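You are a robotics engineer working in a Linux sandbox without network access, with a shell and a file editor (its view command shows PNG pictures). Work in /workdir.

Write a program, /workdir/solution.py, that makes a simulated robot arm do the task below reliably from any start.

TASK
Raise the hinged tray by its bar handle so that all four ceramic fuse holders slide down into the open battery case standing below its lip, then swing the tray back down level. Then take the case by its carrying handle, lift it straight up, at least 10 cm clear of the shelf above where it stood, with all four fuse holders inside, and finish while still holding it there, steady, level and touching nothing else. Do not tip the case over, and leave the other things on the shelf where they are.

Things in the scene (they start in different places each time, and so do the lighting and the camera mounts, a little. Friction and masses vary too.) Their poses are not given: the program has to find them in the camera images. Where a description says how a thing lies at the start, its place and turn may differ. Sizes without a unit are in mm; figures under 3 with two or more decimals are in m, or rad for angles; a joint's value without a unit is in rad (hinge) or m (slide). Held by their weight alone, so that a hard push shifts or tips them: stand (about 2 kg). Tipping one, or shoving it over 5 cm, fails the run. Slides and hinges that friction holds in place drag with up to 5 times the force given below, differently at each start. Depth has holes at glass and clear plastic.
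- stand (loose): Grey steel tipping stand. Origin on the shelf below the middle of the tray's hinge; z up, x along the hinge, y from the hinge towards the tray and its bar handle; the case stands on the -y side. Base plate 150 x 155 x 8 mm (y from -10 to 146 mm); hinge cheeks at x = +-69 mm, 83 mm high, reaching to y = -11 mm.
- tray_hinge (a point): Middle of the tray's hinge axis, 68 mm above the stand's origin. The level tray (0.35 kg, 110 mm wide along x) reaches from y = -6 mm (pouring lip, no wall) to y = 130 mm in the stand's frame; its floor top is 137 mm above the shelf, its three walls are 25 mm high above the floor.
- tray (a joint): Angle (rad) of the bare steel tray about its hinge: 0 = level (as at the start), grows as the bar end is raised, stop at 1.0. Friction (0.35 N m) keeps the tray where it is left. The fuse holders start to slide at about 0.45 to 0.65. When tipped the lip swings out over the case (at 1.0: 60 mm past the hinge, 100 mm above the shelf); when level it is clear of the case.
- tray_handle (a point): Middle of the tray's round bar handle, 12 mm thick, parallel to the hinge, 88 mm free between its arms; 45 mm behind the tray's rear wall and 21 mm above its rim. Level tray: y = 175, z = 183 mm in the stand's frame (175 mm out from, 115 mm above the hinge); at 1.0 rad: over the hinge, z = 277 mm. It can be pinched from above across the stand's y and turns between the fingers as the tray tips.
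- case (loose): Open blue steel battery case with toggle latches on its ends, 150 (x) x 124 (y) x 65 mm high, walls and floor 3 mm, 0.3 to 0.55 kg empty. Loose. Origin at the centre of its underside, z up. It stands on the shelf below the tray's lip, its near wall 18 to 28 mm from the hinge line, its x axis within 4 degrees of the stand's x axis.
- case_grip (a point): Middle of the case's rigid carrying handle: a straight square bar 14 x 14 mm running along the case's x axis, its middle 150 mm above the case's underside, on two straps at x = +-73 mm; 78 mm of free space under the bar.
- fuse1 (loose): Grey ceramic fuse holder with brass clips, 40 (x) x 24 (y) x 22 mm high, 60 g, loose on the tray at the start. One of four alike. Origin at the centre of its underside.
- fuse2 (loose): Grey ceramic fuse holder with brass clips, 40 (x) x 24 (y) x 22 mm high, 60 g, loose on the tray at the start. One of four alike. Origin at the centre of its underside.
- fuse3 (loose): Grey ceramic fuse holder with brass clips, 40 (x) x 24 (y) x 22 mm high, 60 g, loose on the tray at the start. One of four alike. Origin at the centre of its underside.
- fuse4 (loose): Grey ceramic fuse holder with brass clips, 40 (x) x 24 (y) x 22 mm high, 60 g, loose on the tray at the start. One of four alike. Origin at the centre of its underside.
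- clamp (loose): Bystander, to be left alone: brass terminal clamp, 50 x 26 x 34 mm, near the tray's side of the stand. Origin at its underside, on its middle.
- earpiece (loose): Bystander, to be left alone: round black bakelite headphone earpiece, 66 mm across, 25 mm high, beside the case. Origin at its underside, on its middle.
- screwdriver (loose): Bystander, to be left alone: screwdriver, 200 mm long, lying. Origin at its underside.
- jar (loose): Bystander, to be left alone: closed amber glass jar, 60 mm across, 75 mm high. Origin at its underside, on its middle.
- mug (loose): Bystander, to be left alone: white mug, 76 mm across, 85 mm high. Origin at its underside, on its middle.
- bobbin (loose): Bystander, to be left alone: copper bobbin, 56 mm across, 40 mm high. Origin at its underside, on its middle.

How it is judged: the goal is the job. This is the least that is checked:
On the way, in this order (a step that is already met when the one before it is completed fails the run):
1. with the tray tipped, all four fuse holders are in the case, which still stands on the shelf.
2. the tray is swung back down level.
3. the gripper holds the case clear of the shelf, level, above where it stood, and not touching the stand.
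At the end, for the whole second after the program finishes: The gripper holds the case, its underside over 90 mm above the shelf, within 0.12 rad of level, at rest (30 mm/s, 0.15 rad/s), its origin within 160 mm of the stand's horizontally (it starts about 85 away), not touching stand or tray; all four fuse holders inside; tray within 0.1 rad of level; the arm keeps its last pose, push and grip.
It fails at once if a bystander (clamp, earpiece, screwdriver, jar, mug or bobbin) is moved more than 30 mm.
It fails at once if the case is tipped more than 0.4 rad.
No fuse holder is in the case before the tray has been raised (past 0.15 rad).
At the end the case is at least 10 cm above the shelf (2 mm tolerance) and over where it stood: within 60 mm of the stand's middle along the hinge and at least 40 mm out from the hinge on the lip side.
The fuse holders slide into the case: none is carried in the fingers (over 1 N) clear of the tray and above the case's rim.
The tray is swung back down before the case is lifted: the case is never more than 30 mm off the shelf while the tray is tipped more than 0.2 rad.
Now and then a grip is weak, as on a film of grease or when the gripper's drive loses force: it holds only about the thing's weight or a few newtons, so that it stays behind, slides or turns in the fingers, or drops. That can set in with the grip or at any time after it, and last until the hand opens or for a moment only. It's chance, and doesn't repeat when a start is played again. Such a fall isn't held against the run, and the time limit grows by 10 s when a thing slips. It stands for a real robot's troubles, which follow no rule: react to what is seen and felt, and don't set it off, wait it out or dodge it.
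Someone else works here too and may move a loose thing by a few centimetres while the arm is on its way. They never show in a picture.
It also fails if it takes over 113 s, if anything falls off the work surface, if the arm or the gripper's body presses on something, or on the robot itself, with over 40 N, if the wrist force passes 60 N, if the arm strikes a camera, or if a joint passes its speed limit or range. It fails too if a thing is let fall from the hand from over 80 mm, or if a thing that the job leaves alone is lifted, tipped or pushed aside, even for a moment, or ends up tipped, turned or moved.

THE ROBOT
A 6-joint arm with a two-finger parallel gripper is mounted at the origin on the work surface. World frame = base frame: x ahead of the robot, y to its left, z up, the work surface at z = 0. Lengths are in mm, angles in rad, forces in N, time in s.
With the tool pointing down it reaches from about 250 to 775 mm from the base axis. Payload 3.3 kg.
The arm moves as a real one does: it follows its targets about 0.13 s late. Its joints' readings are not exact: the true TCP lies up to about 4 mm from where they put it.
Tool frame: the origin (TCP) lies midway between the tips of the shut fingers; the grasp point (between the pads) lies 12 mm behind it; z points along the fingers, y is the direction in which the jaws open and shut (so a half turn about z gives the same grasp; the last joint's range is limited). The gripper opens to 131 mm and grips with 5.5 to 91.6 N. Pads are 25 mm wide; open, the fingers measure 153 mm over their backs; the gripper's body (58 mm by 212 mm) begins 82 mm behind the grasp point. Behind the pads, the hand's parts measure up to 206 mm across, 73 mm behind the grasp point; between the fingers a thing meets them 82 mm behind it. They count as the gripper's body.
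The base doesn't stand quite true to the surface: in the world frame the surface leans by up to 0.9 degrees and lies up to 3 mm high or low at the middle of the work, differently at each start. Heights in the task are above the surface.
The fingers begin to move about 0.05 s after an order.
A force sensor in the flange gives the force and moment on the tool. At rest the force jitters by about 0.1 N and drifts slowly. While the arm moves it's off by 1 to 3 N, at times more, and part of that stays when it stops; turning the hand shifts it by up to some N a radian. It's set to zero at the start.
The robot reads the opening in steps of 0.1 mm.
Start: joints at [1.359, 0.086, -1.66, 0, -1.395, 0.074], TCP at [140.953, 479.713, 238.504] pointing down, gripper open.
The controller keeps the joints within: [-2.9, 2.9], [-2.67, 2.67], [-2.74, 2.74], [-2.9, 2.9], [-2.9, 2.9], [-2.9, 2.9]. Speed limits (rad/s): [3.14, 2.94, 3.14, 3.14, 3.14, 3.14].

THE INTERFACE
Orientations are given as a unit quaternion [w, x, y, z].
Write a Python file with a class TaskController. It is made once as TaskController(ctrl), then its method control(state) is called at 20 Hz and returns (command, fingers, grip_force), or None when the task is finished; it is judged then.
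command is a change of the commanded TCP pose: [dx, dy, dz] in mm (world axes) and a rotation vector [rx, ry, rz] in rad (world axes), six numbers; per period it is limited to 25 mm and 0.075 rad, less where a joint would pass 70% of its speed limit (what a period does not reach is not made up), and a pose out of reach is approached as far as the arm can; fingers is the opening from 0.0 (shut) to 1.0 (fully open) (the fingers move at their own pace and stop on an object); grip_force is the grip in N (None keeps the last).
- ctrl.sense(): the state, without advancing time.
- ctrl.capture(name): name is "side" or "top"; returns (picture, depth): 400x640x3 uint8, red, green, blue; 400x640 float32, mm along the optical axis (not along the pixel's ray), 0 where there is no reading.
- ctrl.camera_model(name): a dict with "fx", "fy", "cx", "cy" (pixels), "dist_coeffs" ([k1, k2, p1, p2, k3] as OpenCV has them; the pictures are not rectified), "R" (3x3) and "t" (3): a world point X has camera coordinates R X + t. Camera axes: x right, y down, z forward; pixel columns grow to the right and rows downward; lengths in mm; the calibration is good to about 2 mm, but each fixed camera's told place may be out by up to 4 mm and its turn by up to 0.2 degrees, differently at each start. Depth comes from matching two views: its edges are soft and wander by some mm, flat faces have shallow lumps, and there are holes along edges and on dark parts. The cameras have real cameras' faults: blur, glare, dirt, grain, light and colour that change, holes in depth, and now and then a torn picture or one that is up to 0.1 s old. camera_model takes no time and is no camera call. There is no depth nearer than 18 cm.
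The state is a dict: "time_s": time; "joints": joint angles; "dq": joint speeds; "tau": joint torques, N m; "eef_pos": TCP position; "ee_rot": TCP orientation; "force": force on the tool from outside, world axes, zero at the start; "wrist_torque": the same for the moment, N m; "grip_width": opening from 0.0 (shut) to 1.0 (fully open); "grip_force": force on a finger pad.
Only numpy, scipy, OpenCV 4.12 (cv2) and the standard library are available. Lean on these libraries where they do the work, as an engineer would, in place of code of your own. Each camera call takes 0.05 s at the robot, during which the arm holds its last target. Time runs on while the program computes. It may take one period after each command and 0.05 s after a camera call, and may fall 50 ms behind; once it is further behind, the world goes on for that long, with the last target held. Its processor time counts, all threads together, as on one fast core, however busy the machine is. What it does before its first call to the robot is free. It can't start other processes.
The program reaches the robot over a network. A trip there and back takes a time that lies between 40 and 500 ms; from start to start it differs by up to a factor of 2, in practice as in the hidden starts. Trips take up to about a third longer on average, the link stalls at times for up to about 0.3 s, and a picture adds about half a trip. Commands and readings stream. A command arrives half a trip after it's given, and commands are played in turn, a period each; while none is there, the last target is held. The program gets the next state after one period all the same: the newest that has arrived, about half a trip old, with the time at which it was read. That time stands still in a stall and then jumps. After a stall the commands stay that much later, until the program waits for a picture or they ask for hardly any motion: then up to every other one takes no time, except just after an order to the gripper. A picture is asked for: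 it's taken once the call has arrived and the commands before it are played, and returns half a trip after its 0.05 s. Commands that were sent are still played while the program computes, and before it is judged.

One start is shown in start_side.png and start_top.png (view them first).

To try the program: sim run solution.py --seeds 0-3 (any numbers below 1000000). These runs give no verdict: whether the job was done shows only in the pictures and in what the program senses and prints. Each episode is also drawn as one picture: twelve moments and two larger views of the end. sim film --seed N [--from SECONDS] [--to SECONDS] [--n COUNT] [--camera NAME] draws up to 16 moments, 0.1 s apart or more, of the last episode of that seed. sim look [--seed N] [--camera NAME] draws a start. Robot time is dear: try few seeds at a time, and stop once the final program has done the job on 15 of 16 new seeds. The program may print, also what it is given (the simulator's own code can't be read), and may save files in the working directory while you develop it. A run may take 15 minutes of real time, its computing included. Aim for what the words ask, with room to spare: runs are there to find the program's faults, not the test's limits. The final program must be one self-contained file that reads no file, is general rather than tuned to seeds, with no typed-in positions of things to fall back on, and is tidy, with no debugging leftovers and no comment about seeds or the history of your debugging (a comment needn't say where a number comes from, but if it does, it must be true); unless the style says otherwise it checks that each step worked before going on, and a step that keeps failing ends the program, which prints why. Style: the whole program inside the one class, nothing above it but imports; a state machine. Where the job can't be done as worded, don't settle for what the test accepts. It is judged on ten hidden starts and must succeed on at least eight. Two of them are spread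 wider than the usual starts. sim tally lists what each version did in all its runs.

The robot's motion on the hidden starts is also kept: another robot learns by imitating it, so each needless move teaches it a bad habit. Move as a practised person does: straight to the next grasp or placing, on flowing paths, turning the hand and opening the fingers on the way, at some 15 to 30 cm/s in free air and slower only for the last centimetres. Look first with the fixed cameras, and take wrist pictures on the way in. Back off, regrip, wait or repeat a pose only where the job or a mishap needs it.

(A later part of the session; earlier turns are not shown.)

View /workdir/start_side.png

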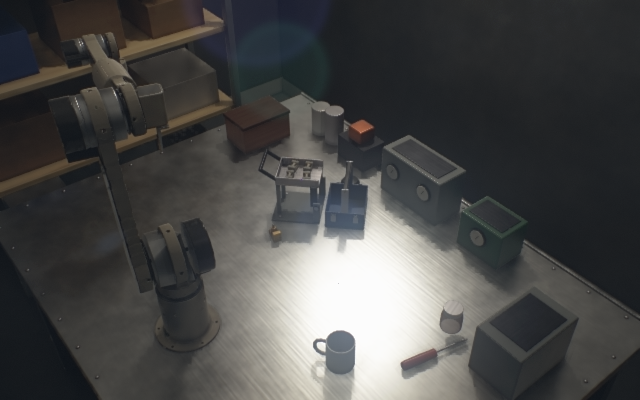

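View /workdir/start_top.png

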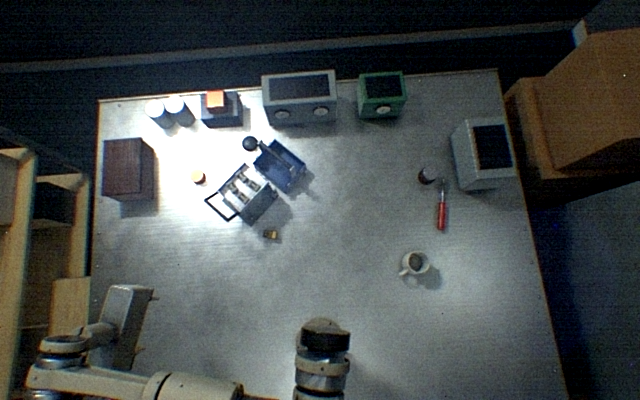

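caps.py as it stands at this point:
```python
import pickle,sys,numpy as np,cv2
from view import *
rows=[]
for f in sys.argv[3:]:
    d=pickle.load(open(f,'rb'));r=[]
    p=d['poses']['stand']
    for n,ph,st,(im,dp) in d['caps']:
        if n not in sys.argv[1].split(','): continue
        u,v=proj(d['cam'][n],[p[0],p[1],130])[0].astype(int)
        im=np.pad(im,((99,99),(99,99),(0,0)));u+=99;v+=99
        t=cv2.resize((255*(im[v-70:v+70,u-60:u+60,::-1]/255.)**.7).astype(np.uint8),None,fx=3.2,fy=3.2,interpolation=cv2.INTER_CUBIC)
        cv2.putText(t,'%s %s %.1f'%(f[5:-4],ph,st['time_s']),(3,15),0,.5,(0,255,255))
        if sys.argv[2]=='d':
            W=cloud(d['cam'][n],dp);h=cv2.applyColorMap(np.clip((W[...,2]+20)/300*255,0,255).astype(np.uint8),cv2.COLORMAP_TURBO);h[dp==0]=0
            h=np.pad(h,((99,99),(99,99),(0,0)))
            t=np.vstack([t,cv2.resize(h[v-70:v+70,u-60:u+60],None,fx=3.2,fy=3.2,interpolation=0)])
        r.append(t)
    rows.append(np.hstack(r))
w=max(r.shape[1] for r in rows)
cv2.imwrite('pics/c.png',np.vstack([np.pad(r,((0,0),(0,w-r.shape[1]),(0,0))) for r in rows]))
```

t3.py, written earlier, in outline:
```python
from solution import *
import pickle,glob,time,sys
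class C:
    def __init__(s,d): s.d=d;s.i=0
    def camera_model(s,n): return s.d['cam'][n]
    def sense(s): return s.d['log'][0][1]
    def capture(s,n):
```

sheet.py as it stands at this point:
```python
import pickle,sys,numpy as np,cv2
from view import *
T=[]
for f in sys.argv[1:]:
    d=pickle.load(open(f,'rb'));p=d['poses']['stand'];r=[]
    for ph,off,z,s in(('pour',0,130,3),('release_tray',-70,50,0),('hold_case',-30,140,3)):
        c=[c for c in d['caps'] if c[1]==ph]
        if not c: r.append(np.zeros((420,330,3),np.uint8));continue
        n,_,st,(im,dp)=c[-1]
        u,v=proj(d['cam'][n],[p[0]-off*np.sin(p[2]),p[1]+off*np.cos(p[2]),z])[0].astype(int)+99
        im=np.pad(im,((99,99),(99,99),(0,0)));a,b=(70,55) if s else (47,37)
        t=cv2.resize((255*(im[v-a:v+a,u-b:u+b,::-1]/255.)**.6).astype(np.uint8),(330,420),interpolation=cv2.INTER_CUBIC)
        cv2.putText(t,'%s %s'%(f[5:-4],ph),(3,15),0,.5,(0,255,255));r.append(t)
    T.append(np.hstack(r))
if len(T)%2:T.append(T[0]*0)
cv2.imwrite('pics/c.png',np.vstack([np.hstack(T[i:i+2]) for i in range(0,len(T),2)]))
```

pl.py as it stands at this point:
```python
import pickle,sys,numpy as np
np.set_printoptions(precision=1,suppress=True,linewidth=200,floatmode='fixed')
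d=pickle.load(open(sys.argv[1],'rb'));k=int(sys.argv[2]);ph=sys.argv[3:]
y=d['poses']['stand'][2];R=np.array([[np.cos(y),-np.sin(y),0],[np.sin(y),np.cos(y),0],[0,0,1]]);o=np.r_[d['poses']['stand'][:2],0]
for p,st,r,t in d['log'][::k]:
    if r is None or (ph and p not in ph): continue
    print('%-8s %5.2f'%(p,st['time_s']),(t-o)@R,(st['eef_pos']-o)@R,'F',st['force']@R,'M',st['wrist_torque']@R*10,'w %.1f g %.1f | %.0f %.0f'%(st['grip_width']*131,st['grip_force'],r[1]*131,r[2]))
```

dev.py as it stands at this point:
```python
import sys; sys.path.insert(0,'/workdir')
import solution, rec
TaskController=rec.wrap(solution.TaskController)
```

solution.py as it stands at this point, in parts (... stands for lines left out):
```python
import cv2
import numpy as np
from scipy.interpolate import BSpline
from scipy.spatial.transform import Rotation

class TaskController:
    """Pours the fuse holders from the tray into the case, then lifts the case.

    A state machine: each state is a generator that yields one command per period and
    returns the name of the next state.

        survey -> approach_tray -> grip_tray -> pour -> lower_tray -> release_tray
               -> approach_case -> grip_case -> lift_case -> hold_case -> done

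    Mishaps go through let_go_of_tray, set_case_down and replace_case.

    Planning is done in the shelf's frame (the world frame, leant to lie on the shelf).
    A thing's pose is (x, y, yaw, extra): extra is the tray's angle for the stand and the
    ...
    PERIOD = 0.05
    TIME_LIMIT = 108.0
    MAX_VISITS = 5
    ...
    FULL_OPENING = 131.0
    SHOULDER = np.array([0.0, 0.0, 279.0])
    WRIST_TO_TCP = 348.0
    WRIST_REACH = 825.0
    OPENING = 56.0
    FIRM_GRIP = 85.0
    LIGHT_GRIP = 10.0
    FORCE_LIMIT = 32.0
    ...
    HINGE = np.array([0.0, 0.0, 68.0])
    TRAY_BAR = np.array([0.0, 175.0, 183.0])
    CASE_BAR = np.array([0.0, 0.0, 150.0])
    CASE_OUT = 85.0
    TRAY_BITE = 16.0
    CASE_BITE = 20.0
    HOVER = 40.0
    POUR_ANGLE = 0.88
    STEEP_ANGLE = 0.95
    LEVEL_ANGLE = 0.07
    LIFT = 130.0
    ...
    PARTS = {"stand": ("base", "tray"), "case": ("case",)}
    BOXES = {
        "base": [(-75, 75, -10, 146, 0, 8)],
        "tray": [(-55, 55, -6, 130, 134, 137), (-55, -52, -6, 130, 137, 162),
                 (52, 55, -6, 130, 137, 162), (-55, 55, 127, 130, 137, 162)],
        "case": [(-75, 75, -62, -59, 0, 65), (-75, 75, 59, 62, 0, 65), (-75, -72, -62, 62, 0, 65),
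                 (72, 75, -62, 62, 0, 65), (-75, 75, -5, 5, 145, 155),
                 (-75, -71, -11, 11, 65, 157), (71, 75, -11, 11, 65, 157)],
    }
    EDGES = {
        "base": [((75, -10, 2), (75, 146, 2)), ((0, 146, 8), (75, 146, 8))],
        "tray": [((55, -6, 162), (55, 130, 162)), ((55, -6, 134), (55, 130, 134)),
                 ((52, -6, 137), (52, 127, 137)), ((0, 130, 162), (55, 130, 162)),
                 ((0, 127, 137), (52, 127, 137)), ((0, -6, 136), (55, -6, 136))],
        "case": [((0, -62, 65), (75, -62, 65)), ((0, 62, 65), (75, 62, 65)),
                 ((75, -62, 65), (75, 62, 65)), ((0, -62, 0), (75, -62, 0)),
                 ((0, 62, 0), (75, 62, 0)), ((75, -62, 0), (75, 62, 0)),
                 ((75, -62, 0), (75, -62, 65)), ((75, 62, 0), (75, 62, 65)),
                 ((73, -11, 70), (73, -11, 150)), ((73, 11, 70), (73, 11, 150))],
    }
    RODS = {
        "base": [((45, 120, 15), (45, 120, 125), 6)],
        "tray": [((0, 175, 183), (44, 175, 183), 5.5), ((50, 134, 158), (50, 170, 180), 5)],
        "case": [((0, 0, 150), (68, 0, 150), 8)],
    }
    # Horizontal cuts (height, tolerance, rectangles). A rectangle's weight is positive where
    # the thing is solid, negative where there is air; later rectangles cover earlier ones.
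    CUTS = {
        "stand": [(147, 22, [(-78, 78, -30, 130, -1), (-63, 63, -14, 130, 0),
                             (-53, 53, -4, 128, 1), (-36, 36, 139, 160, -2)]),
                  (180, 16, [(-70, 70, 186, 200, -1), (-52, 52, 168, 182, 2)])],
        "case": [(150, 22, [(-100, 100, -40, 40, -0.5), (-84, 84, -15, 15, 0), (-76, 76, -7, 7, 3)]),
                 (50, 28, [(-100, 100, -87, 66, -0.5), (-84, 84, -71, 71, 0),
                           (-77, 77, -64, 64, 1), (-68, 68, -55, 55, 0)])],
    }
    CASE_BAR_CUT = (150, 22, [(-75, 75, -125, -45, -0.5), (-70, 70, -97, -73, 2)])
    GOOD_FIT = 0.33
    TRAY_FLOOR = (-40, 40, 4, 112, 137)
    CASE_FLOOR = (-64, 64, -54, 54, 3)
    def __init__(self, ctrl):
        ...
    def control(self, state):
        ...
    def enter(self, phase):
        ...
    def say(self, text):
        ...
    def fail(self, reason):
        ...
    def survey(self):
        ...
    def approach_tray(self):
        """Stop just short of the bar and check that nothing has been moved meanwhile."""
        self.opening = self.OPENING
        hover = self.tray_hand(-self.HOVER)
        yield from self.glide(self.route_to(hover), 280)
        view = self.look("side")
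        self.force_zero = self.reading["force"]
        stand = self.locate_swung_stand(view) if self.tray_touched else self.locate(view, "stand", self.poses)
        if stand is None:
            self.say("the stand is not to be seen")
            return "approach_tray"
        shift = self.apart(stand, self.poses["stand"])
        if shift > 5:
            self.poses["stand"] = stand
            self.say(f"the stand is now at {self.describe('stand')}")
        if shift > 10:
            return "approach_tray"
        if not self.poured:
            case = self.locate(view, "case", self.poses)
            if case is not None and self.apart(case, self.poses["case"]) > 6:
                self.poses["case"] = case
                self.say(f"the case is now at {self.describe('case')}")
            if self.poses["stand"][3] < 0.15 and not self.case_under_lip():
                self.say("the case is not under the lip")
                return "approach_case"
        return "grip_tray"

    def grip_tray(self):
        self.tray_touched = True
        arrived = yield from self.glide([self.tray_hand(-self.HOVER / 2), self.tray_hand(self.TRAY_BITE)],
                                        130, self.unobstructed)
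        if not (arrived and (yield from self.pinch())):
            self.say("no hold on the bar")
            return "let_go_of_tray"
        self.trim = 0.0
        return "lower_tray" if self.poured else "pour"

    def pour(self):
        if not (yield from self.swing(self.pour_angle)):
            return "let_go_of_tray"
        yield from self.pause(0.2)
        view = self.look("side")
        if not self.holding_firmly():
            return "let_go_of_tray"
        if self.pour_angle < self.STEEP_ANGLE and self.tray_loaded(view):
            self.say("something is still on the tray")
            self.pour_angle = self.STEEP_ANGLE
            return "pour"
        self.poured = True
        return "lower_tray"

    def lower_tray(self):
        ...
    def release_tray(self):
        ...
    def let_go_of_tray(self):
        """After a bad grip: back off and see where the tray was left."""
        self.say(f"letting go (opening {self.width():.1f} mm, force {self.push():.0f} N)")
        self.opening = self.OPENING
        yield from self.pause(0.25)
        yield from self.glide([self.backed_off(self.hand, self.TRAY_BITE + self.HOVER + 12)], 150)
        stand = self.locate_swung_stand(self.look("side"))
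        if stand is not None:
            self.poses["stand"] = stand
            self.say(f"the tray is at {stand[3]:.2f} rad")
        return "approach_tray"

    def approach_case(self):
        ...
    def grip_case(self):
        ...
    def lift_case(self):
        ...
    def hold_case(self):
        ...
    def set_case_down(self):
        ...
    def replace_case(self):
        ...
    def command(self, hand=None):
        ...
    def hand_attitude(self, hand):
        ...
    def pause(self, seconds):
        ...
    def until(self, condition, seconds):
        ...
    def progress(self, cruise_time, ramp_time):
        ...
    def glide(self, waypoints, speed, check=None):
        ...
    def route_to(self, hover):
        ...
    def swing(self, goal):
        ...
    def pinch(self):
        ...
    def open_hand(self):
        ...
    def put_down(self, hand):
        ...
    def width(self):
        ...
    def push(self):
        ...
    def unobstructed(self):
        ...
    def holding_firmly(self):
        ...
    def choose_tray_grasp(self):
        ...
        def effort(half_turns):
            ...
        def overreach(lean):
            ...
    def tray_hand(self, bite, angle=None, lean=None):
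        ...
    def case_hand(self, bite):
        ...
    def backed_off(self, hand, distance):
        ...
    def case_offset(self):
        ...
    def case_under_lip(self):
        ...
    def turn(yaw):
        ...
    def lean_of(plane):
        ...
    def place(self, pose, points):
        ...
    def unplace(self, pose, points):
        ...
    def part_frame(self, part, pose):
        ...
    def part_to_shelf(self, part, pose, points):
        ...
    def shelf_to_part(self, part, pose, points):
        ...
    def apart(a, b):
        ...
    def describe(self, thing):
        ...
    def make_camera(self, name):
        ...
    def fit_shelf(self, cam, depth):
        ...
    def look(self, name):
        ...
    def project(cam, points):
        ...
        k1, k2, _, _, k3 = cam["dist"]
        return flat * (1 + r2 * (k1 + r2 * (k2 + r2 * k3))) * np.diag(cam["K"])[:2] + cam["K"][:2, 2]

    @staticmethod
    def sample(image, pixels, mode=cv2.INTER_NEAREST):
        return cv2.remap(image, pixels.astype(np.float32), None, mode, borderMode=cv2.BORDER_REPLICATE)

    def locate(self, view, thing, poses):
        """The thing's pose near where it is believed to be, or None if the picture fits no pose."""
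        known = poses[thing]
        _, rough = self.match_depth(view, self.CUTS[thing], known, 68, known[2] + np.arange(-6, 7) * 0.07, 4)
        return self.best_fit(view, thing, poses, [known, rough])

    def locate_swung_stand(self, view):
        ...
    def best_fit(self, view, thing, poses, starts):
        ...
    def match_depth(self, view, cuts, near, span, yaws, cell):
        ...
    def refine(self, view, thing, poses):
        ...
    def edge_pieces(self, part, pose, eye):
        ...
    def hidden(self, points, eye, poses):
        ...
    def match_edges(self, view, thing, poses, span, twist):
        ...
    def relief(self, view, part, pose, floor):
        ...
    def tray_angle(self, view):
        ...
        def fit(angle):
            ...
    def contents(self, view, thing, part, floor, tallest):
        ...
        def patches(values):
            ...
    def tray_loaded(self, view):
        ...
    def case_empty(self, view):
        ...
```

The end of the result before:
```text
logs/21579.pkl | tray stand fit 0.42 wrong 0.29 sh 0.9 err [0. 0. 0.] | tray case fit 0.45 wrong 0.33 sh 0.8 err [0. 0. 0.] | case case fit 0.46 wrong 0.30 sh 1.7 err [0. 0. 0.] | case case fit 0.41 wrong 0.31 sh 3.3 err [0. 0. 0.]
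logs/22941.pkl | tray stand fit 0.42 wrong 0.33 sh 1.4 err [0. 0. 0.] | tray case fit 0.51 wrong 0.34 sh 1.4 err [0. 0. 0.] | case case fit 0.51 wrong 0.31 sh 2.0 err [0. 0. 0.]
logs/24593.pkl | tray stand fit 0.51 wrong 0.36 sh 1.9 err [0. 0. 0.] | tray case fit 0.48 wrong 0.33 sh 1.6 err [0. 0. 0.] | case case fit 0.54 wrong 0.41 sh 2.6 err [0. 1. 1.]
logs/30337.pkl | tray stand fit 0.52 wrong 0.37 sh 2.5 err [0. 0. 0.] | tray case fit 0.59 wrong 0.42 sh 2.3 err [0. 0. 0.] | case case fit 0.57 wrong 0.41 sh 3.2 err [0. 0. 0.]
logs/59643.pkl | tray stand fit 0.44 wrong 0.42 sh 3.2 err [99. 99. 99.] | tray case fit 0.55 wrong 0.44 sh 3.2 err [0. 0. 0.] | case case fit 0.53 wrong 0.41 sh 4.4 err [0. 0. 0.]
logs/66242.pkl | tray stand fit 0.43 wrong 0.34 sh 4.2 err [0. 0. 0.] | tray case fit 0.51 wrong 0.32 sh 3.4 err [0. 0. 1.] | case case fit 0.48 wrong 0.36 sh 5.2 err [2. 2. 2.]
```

```bash
cd /workdir; python3 caps.py side d logs/59643.pkl; cat > t5.py <<'E'
from t3 import *
rng=np.random.default_rng(0)
for f in sorted(glob.glob('logs/*.pkl')):
    d=pickle.load(open(f,'rb'));c=C(d);T=TaskController(c);T.say=lambda t:0
    try: next(T.routine)
    except StopIteration as e: pass
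    v=T.look('side');ref=T.locate(v,'stand',T.poses)
    for i in range(3):
        a=rng.uniform(0,6.28);g=ref+np.r_[rng.uniform(15,50)*np.array([np.cos(a),np.sin(a)]),rng.uniform(-.3,.3),0]
        s,r=T.match_depth(v,T.CUTS['stand'],g,68,g[2]+np.arange(-6,7)*.07,4)
        print(f,round(s),T.unplace(ref,T.place(r,[0,80,0]))[:2]-[0,80],round(r[2]-ref[2],2))
E
python3 t5.py
```

View /workdir/pics/c.png

```text
logs/21579.pkl 1183 [ 6.784 10.272] -0.07
logs/21579.pkl 1185 [6.205 9.973] -0.03
logs/21579.pkl 1189 [ 5.714 10.885] -0.04
logs/22941.pkl 1174 [4.703 6.617] -0.02
logs/22941.pkl 1176 [2.3   6.697] -0.0
logs/22941.pkl 1184 [2.296 8.381] 0.02
logs/24593.pkl 1200 [-0.735  6.569] 0.07
logs/24593.pkl 1206 [2.655 5.731] 0.02
logs/24593.pkl 1210 [0.443 4.709] 0.02
logs/30337.pkl 1205 [5.479 9.066] -0.05
logs/30337.pkl 1208 [5.235 9.647] -0.08
logs/30337.pkl 1218 [ 5.692 10.161] -0.04
logs/59643.pkl 1117 [-5.898 14.296] -0.02
logs/59643.pkl 1126 [-5.013 23.097] -0.04
logs/59643.pkl 1120 [-4.455 23.021] -0.07
logs/66242.pkl 1140 [ 5.722 14.375] -0.07
logs/66242.pkl 1153 [ 6.303 11.039] -0.04
logs/66242.pkl 1149 [ 3.458 12.919] -0.05
```

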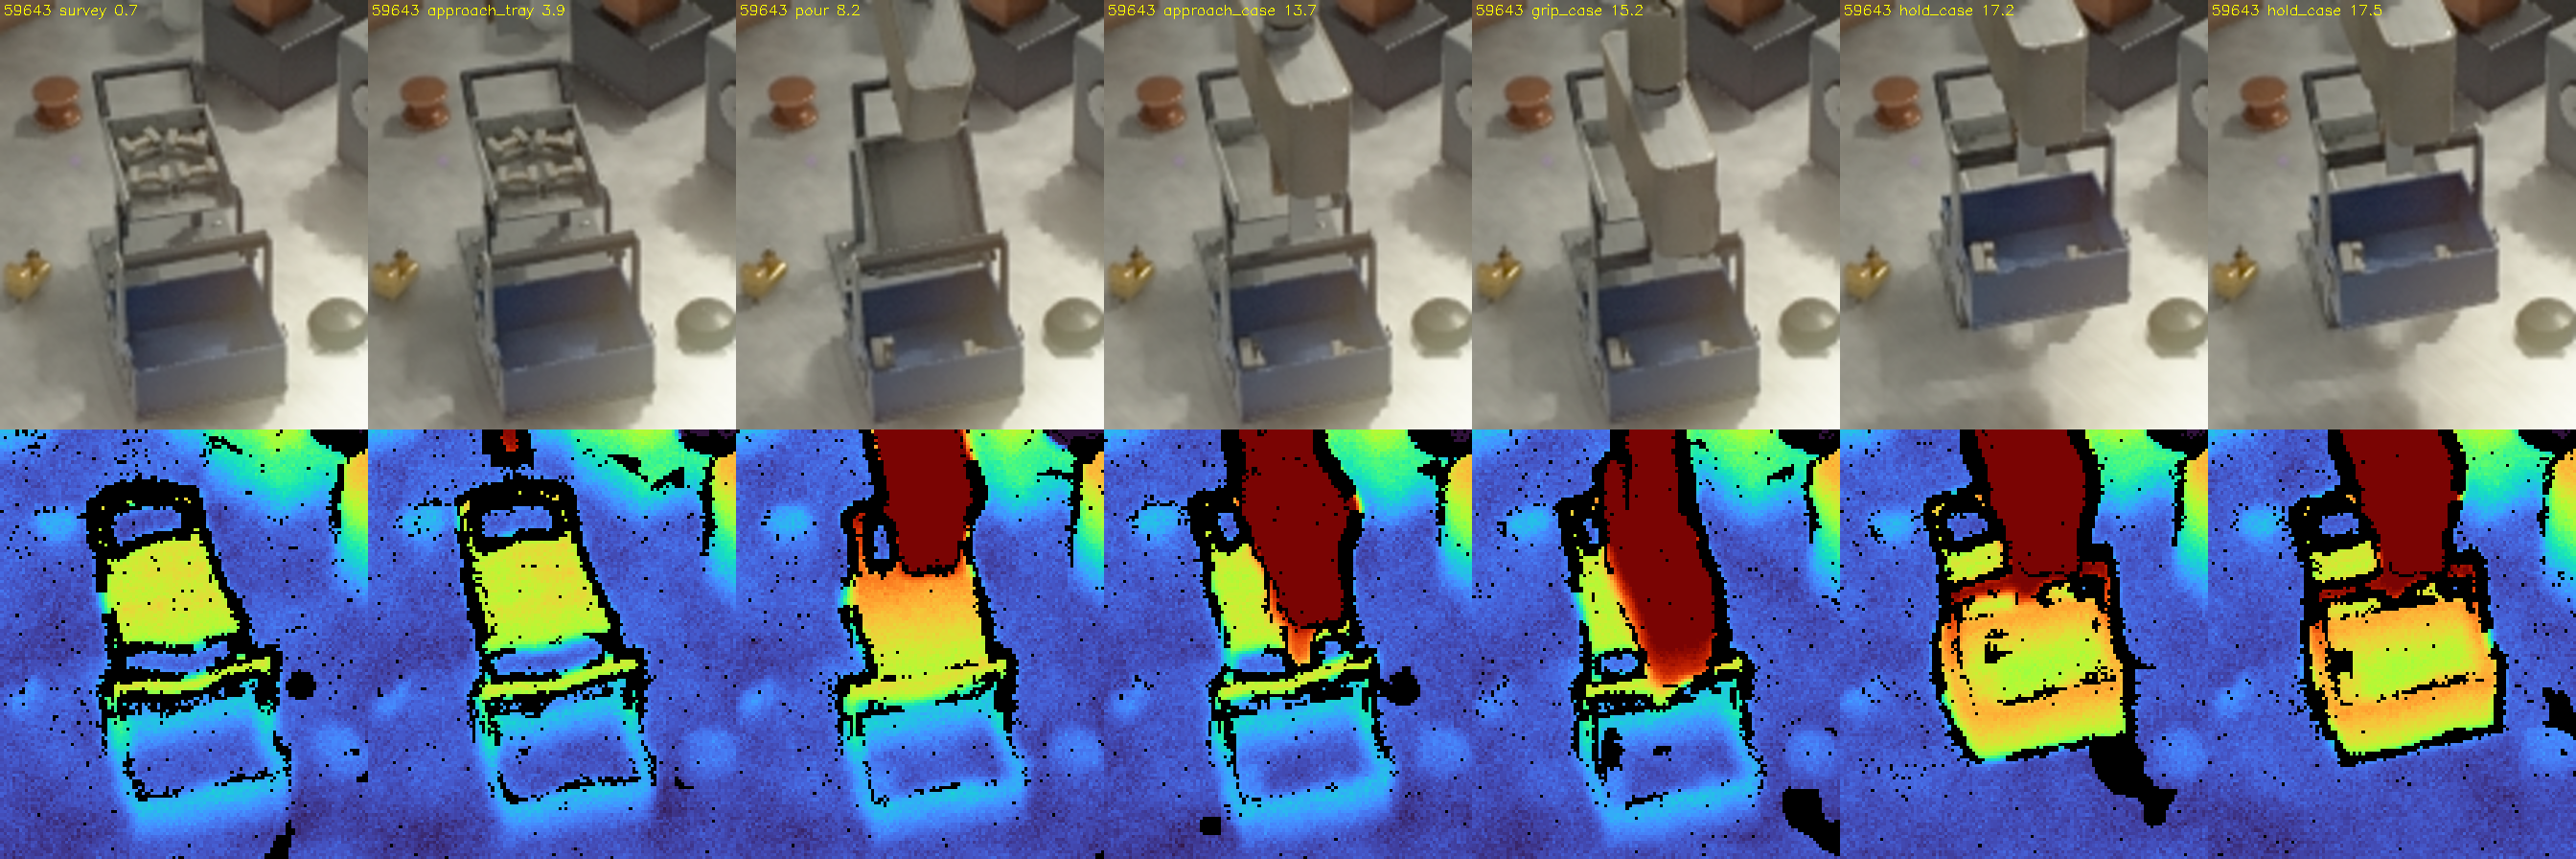

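```bash
cd /workdir; python3 - <<'E'
s=open('solution.py').read()
def rep(a,b):
    global s
    assert s.count(a)==1,a
    s=s.replace(a,b)
rep('''[(147, 22, [(-78, 78, -30, 130, -1), (-63, 63, -14, 130, 0),
                             (-53, 53, -4, 128, 1), (-36, 36, 139, 160, -2)]),
''','''[(143, 24, [(-78, 78, -30, 130, -1), (-63, 63, -14, 130, 0), (-53, 53, -4, 128, 1)]),
                  (164, 20, [(-36, 36, 139, 164, -2)]),
''')
rep('''        view = self.look("side")
        self.force_zero = self.reading["force"]
        stand = self.locate_swung_stand(view) if self.tray_touched else self.locate(view, "stand", self.poses)
        if stand is None:
            self.say("the stand is not to be seen")
            return "approach_tray"
''','''        view, stand = self.find("stand")
        self.force_zero = self.reading["force"]
        if stand is None:
            return "approach_tray"
''')
rep('''        view = self.look("side")
        self.force_zero = self.reading["force"]
        case = self.locate(view, "case", self.poses)
        if case is None:
            self.say("the case is not to be seen")
            return "approach_case"
''','''        _, case = self.find("case")
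        self.force_zero = self.reading["force"]
        if case is None:
            return "approach_case"
''')
rep('''        stand = self.locate_swung_stand(self.look("side"))
''','''        _, stand = self.find("stand")
''')
rep('''    def locate(self''','''    def find(self, thing):
        """Look for the thing from the side, failing that from above; (view, pose or None)."""
        for name in ("side", "top"):
            view = self.look(name)
            if thing == "stand" and self.tray_touched:
                pose = self.locate_swung_stand(view)
            else:
                pose = self.locate(view, thing, self.poses)
            if pose is not None:
                break
            self.say(f"the {name} camera does not show the {thing}")
        return view, pose

    def locate(self''')
open('solution.py','w').write(s)
E
python3 t5.py; OMP_NUM_THREADS=1 python3 t4.py
```

```text
logs/21579.pkl 1292 [ 3.51  -1.736] 0.07
logs/21579.pkl 1296 [ 6.582 -2.024] 0.04
logs/21579.pkl 1295 [ 6.44  -1.096] 0.1
logs/22941.pkl 1254 [1.09  2.545] 0.05
logs/22941.pkl 1251 [2.341 2.716] -0.0
logs/22941.pkl 1258 [2.336 4.387] 0.02
logs/24593.pkl 1334 [ 1.46  -1.118] 0.07
logs/24593.pkl 1328 [ 1.351 -3.043] 0.09
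logs/24593.pkl 1325 [ 2.637 -2.991] 0.02
logs/30337.pkl 1292 [5.483 9.06 ] -0.05
logs/30337.pkl 1283 [5.59  9.637] -0.01
logs/30337.pkl 1285 [ 5.696 10.163] -0.04
logs/59643.pkl 1314 [-2.326  7.138] -0.02
logs/59643.pkl 1315 [-1.098  6.994] 0.03
logs/59643.pkl 1318 [-4.119  5.122] 0.0
logs/66242.pkl 1276 [6.837 6.4  ] 0.0
logs/66242.pkl 1278 [7.036 7.055] 0.03
logs/66242.pkl 1275 [4.223 4.957] -0.05
logs/21579.pkl | tray stand fit 0.42 wrong 0.29 sh 1.0 err [0. 0. 0.] | tray case fit 0.45 wrong 0.33 sh 0.7 err [0. 0. 0.] | case case fit 0.46 wrong 0.30 sh 1.7 err [0. 0. 0.] | case case fit 0.41 wrong 0.31 sh 3.3 err [0. 0. 0.]
logs/22941.pkl | tray stand fit 0.42 wrong 0.33 sh 1.2 err [0. 0. 0.] | tray case fit 0.51 wrong 0.34 sh 1.4 err [0. 0. 0.] | case case fit 0.51 wrong 0.31 sh 2.0 err [0. 0. 0.]
logs/24593.pkl | tray stand fit 0.51 wrong 0.36 sh 1.9 err [0. 0. 0.] | tray case fit 0.48 wrong 0.33 sh 1.7 err [0. 0. 0.] | case case fit 0.54 wrong 0.41 sh 2.6 err [0. 1. 1.]
logs/30337.pkl | tray stand fit 0.52 wrong 0.37 sh 2.5 err [0. 0. 0.] | tray case fit 0.59 wrong 0.42 sh 2.3 err [0. 0. 0.] | case case fit 0.57 wrong 0.41 sh 3.2 err [0. 0. 0.]
logs/59643.pkl | tray stand fit 0.44 wrong 0.42 sh 3.2 err [2. 3. 3.] | tray case fit 0.55 wrong 0.44 sh 3.2 err [0. 0. 0.] | case case fit 0.53 wrong 0.41 sh 4.4 err [0. 0. 0.]
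logs/66242.pkl | tray stand fit 0.43 wrong 0.34 sh 4.1 err [0. 0. 0.] | tray case fit 0.51 wrong 0.32 sh 3.4 err [0. 0. 1.] | case case fit 0.48 wrong 0.36 sh 5.1 err [2. 2. 2.]
```

```bash
cd /workdir; mv logs/* old/; cat > fault.py <<'E'
import numpy as np, solution, rec
def make(mode):
  class F(solution.TaskController):
    def __init__(s,c): super().__init__(c); s.left=0; s.fired=set(); s.mask=0
    def fire(s,k,cond,n,w):
        if cond and k not in s.fired: s.fired.add(k); s.left=n; s.w=w; s.mask=n+10; print('   FAULT',k,round(s.reading['time_s'],1))
    def control(s,st):
        if s.mask>0: s.mask-=1; st=dict(st,grip_width=12/131,grip_force=85.)
        r=super().control(st)
        if r is None: return r
        a=s.poses['stand'][3] if s.poses else 0
        if mode=='A':
            s.fire('up',s.phase=='pour' and a>.2,16,30); s.fire('drop',s.phase=='lift_case' and s.hand[2]>195,10,22)
        if mode=='B':
            s.fire('down',s.phase=='lower_tray' and a<.6,10,45); s.fire('slip',s.phase=='hold_case',1,15)
        if mode=='C':
            s.fire('start',s.phase=='pour',24,22)
        if s.left>0: s.left-=1; r=(r[0],s.w/131,r[2])
        return r
    def survey(s):
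        r=yield from super().survey()
        if mode=='D': s.poses['stand']+=[22,-20,.1,0]
        return r
    def case_under_lip(s):
        return False if mode=='D' and 'moved' not in s.fired else super().case_under_lip()
    def replace_case(s):
        if 'moved' in s.fired: return (yield from super().replace_case())
        s.fired.add('moved'); m=np.r_[s.turn(s.poses['stand'][2])@[-26,-24,0],.15,0]; up=np.array([0,0,10.,0,0])
        yield from s.glide([s.hand+up,s.hand+up+m],100); yield from s.put_down(s.case_grasp+m); yield from s.open_hand()
        return 'approach_tray'
  return rec.wrap(F)
E
for m in A B C D; do printf "import sys; sys.path.insert(0,'/workdir')\nimport fault\nTaskController=fault.make('$m')\n" > f$m.py; done; sim run fA.py --seeds 10; sim run fB.py --seeds 11; sim run fC.py --seeds 12; sim run fD.py --seeds 13
```

```text
seed 10: ran (32.56 s, 0.88 s of it while the program computed)
  peaks (forces smoothed over 0.04 s; joint_speed as a share of its limit): {'wrist_N': 22.17, 'joint_speed': 0.35}
  printed:
      1.0 s survey: stand at (584, 33) mm, -0.02 rad, case at (584, -55) mm, 0.03 rad
       FAULT up 6.5
      7.9 s let_go_of_tray: letting go (opening 4.2 mm, force 1 N)
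      9.6 s let_go_of_tray: the tray is at 0.16 rad
     19.2 s release_tray: the tray is empty and level (0.00 rad), the case filled
       FAULT drop 24.1
     25.6 s set_case_down: the case has slipped (opening 0.5 mm, force 1 N)
     27.2 s approach_case: the case is now at (579, -41) mm, -0.00 rad
     31.1 s hold_case: case 130 mm up, seen 1.7 mm off, weighing 7.4 N
     31.1 s hold_case: the job is done
    log /workdir/logs/39852.pkl
seed 10 drawn, picture: /workdir/pics/film_16_10.png
1 run
seed 11: ran (26.07 s, 0.51 s of it while the program computed)
  peaks (forces smoothed over 0.04 s; joint_speed as a share of its limit): {'wrist_N': 23.49, 'joint_speed': 0.25}
  printed:
      0.6 s survey: stand at (482, -68) mm, -0.24 rad, case at (460, -145) mm, -0.27 rad
       FAULT down 8.9
     11.0 s release_tray: the tray is empty and level (0.02 rad), the case filled
       FAULT slip 16.2
     16.8 s hold_case: case 130 mm up, seen 13.6 mm off, weighing 6.1 N
     17.2 s hold_case: case 130 mm up, seen 13.4 mm off, weighing 5.8 N
     17.5 s hold_case: case 130 mm up, seen 13.1 mm off, weighing 5.8 N
     17.9 s hold_case: case 130 mm up, seen 13.1 mm off, weighing 6.0 N
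     17.9 s set_case_down: the case has slipped (opening 13.6 mm, force 6 N)
     24.6 s hold_case: case 130 mm up, seen 2.4 mm off, weighing 5.7 N
     24.6 s hold_case: the job is done
    log /workdir/logs/7559.pkl
seed 11 drawn, picture: /workdir/pics/film_17_11.png
1 run
seed 12: ran (25.8 s, 0.88 s of it while the program computed)
  peaks (forces smoothed over 0.04 s; joint_speed as a share of its limit): {'wrist_N': 21.5, 'joint_speed': 0.34}
  printed:
      0.8 s survey: stand at (508, 166) mm, 0.17 rad, case at (519, 79) mm, 0.12 rad
       FAULT start 5.1
      6.8 s let_go_of_tray: letting go (opening 0.7 mm, force 1 N)
      8.5 s let_go_of_tray: the tray is at 0.15 rad
     17.7 s release_tray: the tray is empty and level (0.00 rad), the case filled
     23.9 s hold_case: case 130 mm up, seen 3.4 mm off, weighing 7.1 N
     24.4 s hold_case: case 130 mm up, seen 2.6 mm off, weighing 7.5 N
     24.4 s hold_case: the job is done
    log /workdir/logs/20589.pkl
seed 12 drawn, picture: /workdir/pics/film_18_12.png
1 run
seed 13: ran (34.0 s, 0.63 s of it while the program computed)
  peaks (forces smoothed over 0.04 s; joint_speed as a share of its limit): {'wrist_N': 14.58, 'joint_speed': 0.34}
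  printed:
      0.6 s survey: stand at (586, 120) mm, -0.35 rad, case at (554, 46) mm, -0.39 rad
      3.8 s approach_tray: the stand is now at (587, 120) mm, -0.33 rad
      4.8 s approach_tray: the case is not under the lip
     12.1 s approach_tray: the case is now at (526, 46) mm, -0.23 rad
     12.1 s approach_tray: the case is not under the lip
     26.8 s release_tray: the tray is empty and level (0.00 rad), the case filled
     32.6 s hold_case: case 130 mm up, seen 0.6 mm off, weighing 7.1 N
     32.6 s hold_case: the job is done
    log /workdir/logs/7629.pkl
seed 13 drawn, picture: /workdir/pics/film_19_13.png
1 run
```

```bash
cd /workdir; python3 sheet.py logs/*.pkl; python3 pl.py logs/39852.pkl 5 pour let_go_of_tray approach_tray grip_tray lower_tray release_tray| cut -c1-150 | tail -n +12; python3 pl.py logs/7559.pkl 4 set_case_down hold_case
```

View /workdir/pics/c.png

View /workdir/pics/film_19_13.png

```text
grip_tray  4.62 [  3.4 180.8 204.2] [  3.1 188.2 221.9] F [ 2.1  0.9 -0.8] M [4.8 0.3 0.1] w 56.0 g 0.0 | 56 85
grip_tray  4.87 [  3.2 169.7 177.5] [  4.4 188.6 221.8] F [ 1.8  1.6 -0.5] M [ 4.7  0.7 -0.1] w 56.0 g 0.0 | 56 85
grip_tray  5.12 [  3.2 166.6 169.8] [  4.1 181.2 202.2] F [ 1.3  0.6 -2.0] M [4.8 0.2 0.1] w 56.0 g 0.0 | 56 85
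grip_tray  5.36 [  3.2 166.6 169.8] [  3.0 170.0 177.8] F [ 2.4  0.8 -1.6] M [ 4.6  0.3 -0.1] w 56.0 g 0.0 | 0 85
grip_tray  5.62 [  3.2 166.6 169.8] [  3.3 166.9 170.6] F [ 1.8  1.0 -0.8] M [ 4.7  0.3 -0.0] w 48.1 g 0.0 | 0 85
pour      5.87 [  3.2 166.5 170.0] [  4.8 165.5 172.2] F [1.8 3.4 1.9] M [ 8.9  1.0 -1.4] w 10.7 g 85.0 | 0 85
pour      6.11 [  3.3 162.9 175.7] [  4.8 165.5 172.2] F [ 3.5 -0.8  4.9] M [-2.4 -2.4  0.4] w 10.7 g 85.0 | 0 85
pour      6.37 [  3.6 150.5 192.7] [  4.7 165.6 172.2] F [ 3.6 -0.8  5.3] M [-3.3 -2.8  0.8] w 10.7 g 85.0 | 0 85
pour      6.61 [  4.0 133.1 211.0] [  2.7 164.5 173.5] F [ 2.4  4.6 -6.5] M [11.7 -3.1  2.9] w 10.7 g 85.0 | 30 85
pour      6.87 [  4.4 113.6 226.7] [  3.2 151.1 192.0] F [ 2.3  3.3 -6.4] M [ 8.8 -2.7  2.7] w 10.7 g 85.0 | 30 85
pour      7.12 [  4.7  92.1 239.8] [  3.4 134.5 211.2] F [ 2.0  6.1 -5.2] M [10.9  0.5  0.1] w 29.6 g 2.3 | 30 85
pour      7.37 [  5.1  69.0 250.2] [  4.2 113.6 228.1] F [ 1.7  2.0 -0.4] M [-0.2  0.2  0.1] w 30.0 g 0.0 | 0 85
pour      7.62 [  5.4  45.3 257.7] [  4.8  92.3 241.3] F [2.0 2.1 0.9] M [-2.0  0.2  0.2] w 30.0 g 0.0 | 0 85
let_go_of_tray  7.87 [  5.6  31.7 260.5] [  7.0  69.5 251.9] F [2.3 2.0 0.8] M [-3.8  0.2 -0.0] w 4.2 g 0.0 | 56 85
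let_go_of_tray  8.12 [  5.6  31.7 260.6] [  6.2  45.6 260.4] F [1.5 3.6 1.6] M [-5.6  0.4  0.0] w 0.5 g 0.0 | 56 85
let_go_of_tray  8.37 [  5.8  25.3 273.3] [  5.4  31.0 262.3] F [1.8 1.9 1.2] M [-7.1  0.3  0.3] w 18.4 g 0.0 | 56 85
let_go_of_tray  8.62 [  6.3  10.4 302.9] [  5.5  31.9 261.6] F [2.0 2.5 1.6] M [-6.6  0.3  0.2] w 55.3 g 0.0 | 56 85
let_go_of_tray  8.87 [  6.6   1.5 320.6] [  5.5  26.3 273.2] F [ 1.3  3.0 -0.1] M [-6.3  0.2  0.2] w 56.0 g 0.0 | 56 85
approach_tray  9.86 [  6.6   3.3 321.0] [  6.6   1.6 321.3] F [1.9 2.6 0.9] M [-6.3  0.2  0.2] w 56.0 g 0.0 | 56 85
approach_tray 10.11 [  6.2  35.3 316.0] [  6.7   1.5 321.4] F [1.8 2.4 0.8] M [-6.3  0.0  0.0] w 56.0 g 0.0 | 56 85
approach_tray 10.34 [  5.5  98.2 302.1] [  6.0   0.7 321.6] F [2.2 1.5 0.6] M [-7.4  0.1  0.2] w 56.0 g 0.0 | 56 85
approach_tray 10.61 [  4.7 152.1 273.8] [  7.0  31.0 318.5] F [ 2.5 -0.3 -0.2] M [-5.6  0.3  0.1] w 56.0 g 0.0 | 56 85
approach_tray 10.86 [  4.4 156.3 250.4] [  5.1  92.5 307.5] F [ 1.1  2.1 -1.2] M [-0.8  0.1  0.1] w 56.0 g 0.0 | 56 85
grip_tray 11.84 [  4.4 155.7 247.8] [  4.7 156.1 250.7] F [ 1.9  1.6 -0.4] M [2.7 0.3 0.0] w 56.0 g 0.0 | 56 85
grip_tray 12.09 [  4.2 150.5 225.5] [  4.5 156.4 250.3] F [ 2.3  1.5 -0.4] M [ 2.6  0.5 -0.1] w 56.0 g 0.0 | 56 85
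grip_tray 12.34 [  4.0 144.4 199.6] [  4.6 156.4 247.4] F [2.9 1.3 0.1] M [2.7 0.4 0.1] w 56.0 g 0.0 | 56 85
grip_tray 12.58 [  3.9 143.3 195.3] [  3.4 153.1 225.9] F [ 1.8  1.5 -0.4] M [ 2.8  0.5 -0.1] w 56.0 g 0.0 | 0 85
grip_tray 12.83 [  3.9 143.3 195.3] [  3.4 145.1 201.2] F [ 1.9  1.3 -1.0] M [2.6 0.3 0.1] w 56.0 g 0.0 | 0 85
grip_tray 13.09 [  3.9 143.3 195.3] [  4.1 143.6 196.1] F [ 1.9  1.7 -0.4] M [2.7 0.3 0.0] w 36.2 g 0.0 | 0 85
pour     13.34 [  3.9 143.0 195.7] [  4.8 142.6 196.1] F [2.4 2.2 4.7] M [ 1.7 -0.3 -0.3] w 10.7 g 85.0 | 0 85
pour     13.58 [  4.0 136.6 202.7] [  4.7 142.6 196.1] F [3.5 1.1 4.0] M [-0.5 -2.6  0.3] w 10.7 g 85.0 | 0 85
pour     13.84 [  4.3 120.1 218.0] [  4.4 143.4 195.4] F [4.5 3.0 6.7] M [ 1.7 -3.8  1.2] w 10.7 g 85.0 | 0 85
pour     14.09 [  4.6  99.8 232.6] [  2.7 138.2 198.8] F [ 2.5  4.3 -3.8] M [ 3.7 -2.5  1.6] w 10.7 g 85.0 | 0 85
pour     14.34 [  4.9  77.8 244.4] [  3.4 121.2 215.8] F [ 3.5  4.8 -3.2] M [ 2.3 -2.3  1.9] w 10.7 g 85.0 | 0 85
pour     14.59 [  5.1  54.3 253.7] [  3.9 101.2 231.1] F [ 3.6  5.1 -2.3] M [ 0.8 -2.3  0.9] w 10.7 g 85.0 | 0 85
pour     14.83 [  5.3  32.4 259.4] [  5.8  80.4 242.9] F [ 0.6  5.4 -1.0] M [-2.8  3.6 -0.6] w 10.7 g 85.0 | 0 85
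pour     15.08 [  5.4  22.9 261.1] [  6.3  57.4 252.9] F [2.0 6.3 9.1] M [ 3.3  1.8 -0.0] w 10.7 g 85.0 | 0 85
pour     15.34 [  5.4  22.4 261.2] [  5.3  33.7 260.0] F [3.1 4.5 3.2] M [-4.9 -1.7 -0.7] w 10.7 g 85.0 | 0 85
lower_tray 16.13 [  5.4  22.9 261.1] [  5.3  23.2 262.3] F [1.1 4.8 6.3] M [-2.7  2.7  0.2] w 10.7 g 85.0 | 0 85
lower_tray 16.38 [  5.3  32.4 259.4] [  5.3  23.2 262.3] F [1.1 4.5 6.7] M [-2.7  2.7  0.2] w 10.7 g 85.0 | 0 85
lower_tray 16.62 [  5.1  54.5 253.6] [  5.3  23.2 262.3] F [1.3 4.2 7.1] M [-3.4  2.1  1.0] w 10.7 g 85.0 | 0 85
lower_tray 16.88 [  4.9  78.1 244.7] [  5.4  29.2 260.9] F [-2.1 -2.2 14.3] M [-5.2  7.4  5.0] w 10.7 g 85.0 | 0 85
lower_tray 17.13 [  4.6 100.3 232.6] [  5.9  50.4 255.0] F [ 0.2 -1.6 10.5] M [-7.8  2.7  2.0] w 10.7 g 85.0 | 0 85
lower_tray 17.38 [  4.3 120.6 217.7] [  5.2  73.0 248.0] F [ 2.6 -0.7  5.3] M [-5.6 -2.2 -0.0] w 10.7 g 85.0 | 0 85
lower_tray 17.62 [  4.0 138.9 200.3] [  4.6  96.0 235.9] F [4.6 2.2 7.6] M [ 1.6 -7.2 -0.0] w 10.7 g 85.0 | 0 85
lower_tray 17.88 [  3.7 154.0 181.5] [  4.5 118.1 219.9] F [-0.6  3.0  8.2] M [ 3.2  5.9 -0.3] w 10.7 g 85.0 | 0 10
lower_tray 18.13 [  3.5 161.0 170.9] [  4.3 136.3 202.2] F [ 2.6 -2.4  3.4] M [-4.0  0.5 -0.1] w 11.7 g 9.7 | 0 10
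release_tray 18.37 [  3.5 161.6 169.8] [  4.2 150.8 184.3] F [0.7 4.2 5.8] M [ 5.2  2.3 -1.0] w 11.7 g 10.0 | 0 10
hold_case 16.23 [  0.7 -91.8 260.1] [  1.2 -91.4 246.6] F [-1.9  1.4 -5.5] M [0.5 0.7 0.3] w 13.4 g 85.0 | 0 85
hold_case 16.43 [  0.7 -91.8 260.1] [  1.2 -91.4 259.4] F [-3.1  1.9 -4.7] M [0.6 0.5 0.2] w 13.4 g 85.0 | 0 85
set_case_down 18.02 [  0.8 -91.7 255.3] [  0.7 -91.5 260.5] F [-2.5  2.0 -5.9] M [0.5 0.4 0.3] w 13.6 g 85.0 | 0 85
set_case_down 18.22 [  1.0 -91.2 230.9] [  0.7 -91.4 260.5] F [-3.0  2.0 -5.6] M [0.5 0.4 0.3] w 13.6 g 85.0 | 0 85
set_case_down 18.43 [  1.2 -90.5 197.8] [  2.3 -91.6 256.1] F [-2.2  1.5 -4.4] M [ 0.3 -0.8  0.3] w 13.6 g 85.0 | 0 85
set_case_down 18.62 [  1.4 -89.9 166.6] [  1.2 -91.6 228.3] F [-4.0  1.7 -5.5] M [0.4 0.8 0.4] w 13.6 g 85.0 | 0 85
set_case_down 18.82 [  1.5 -89.6 152.7] [  1.0 -91.6 195.1] F [-2.2  2.3 -4.6] M [0.5 0.5 0.5] w 13.6 g 85.0 | 0 85
set_case_down 19.02 [  1.5 -89.6 151.5] [  0.8 -91.6 166.7] F [-2.5  2.1 -7.2] M [0.5 0.7 0.3] w 13.6 g 85.0 | 0 10
set_case_down 19.22 [  1.6 -89.6 143.8] [  1.1 -90.6 153.9] F [-2.5  2.5 -6.2] M [1.7 1.0 0.4] w 13.9 g 10.0 | 0 10
set_case_down 19.42 [  1.7 -89.6 133.4] [  2.2 -89.7 152.2] F [-2.8  2.5 -4.8] M [0.9 0.1 0.1] w 13.9 g 10.0 | 0 10
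set_case_down 19.62 [  1.7 -89.6 130.1] [  1.9 -89.4 143.5] F [-2.5  1.7 -4.8] M [0.4 0.2 0.3] w 13.9 g 10.0 | 0 10
set_case_down 19.82 [  1.7 -89.6 130.1] [  3.9 -89.4 136.8] F [-5.3  3.3 20.9] M [3.8 6.0 0.0] w 13.9 g 10.0 | 56 10
hold_case 24.12 [ -1.0 -91.5 260.0] [ -0.3 -91.2 255.9] F [-2.4  2.4 -4.3] M [0.4 0.3 0.3] w 13.4 g 84.8 | 0 85
```

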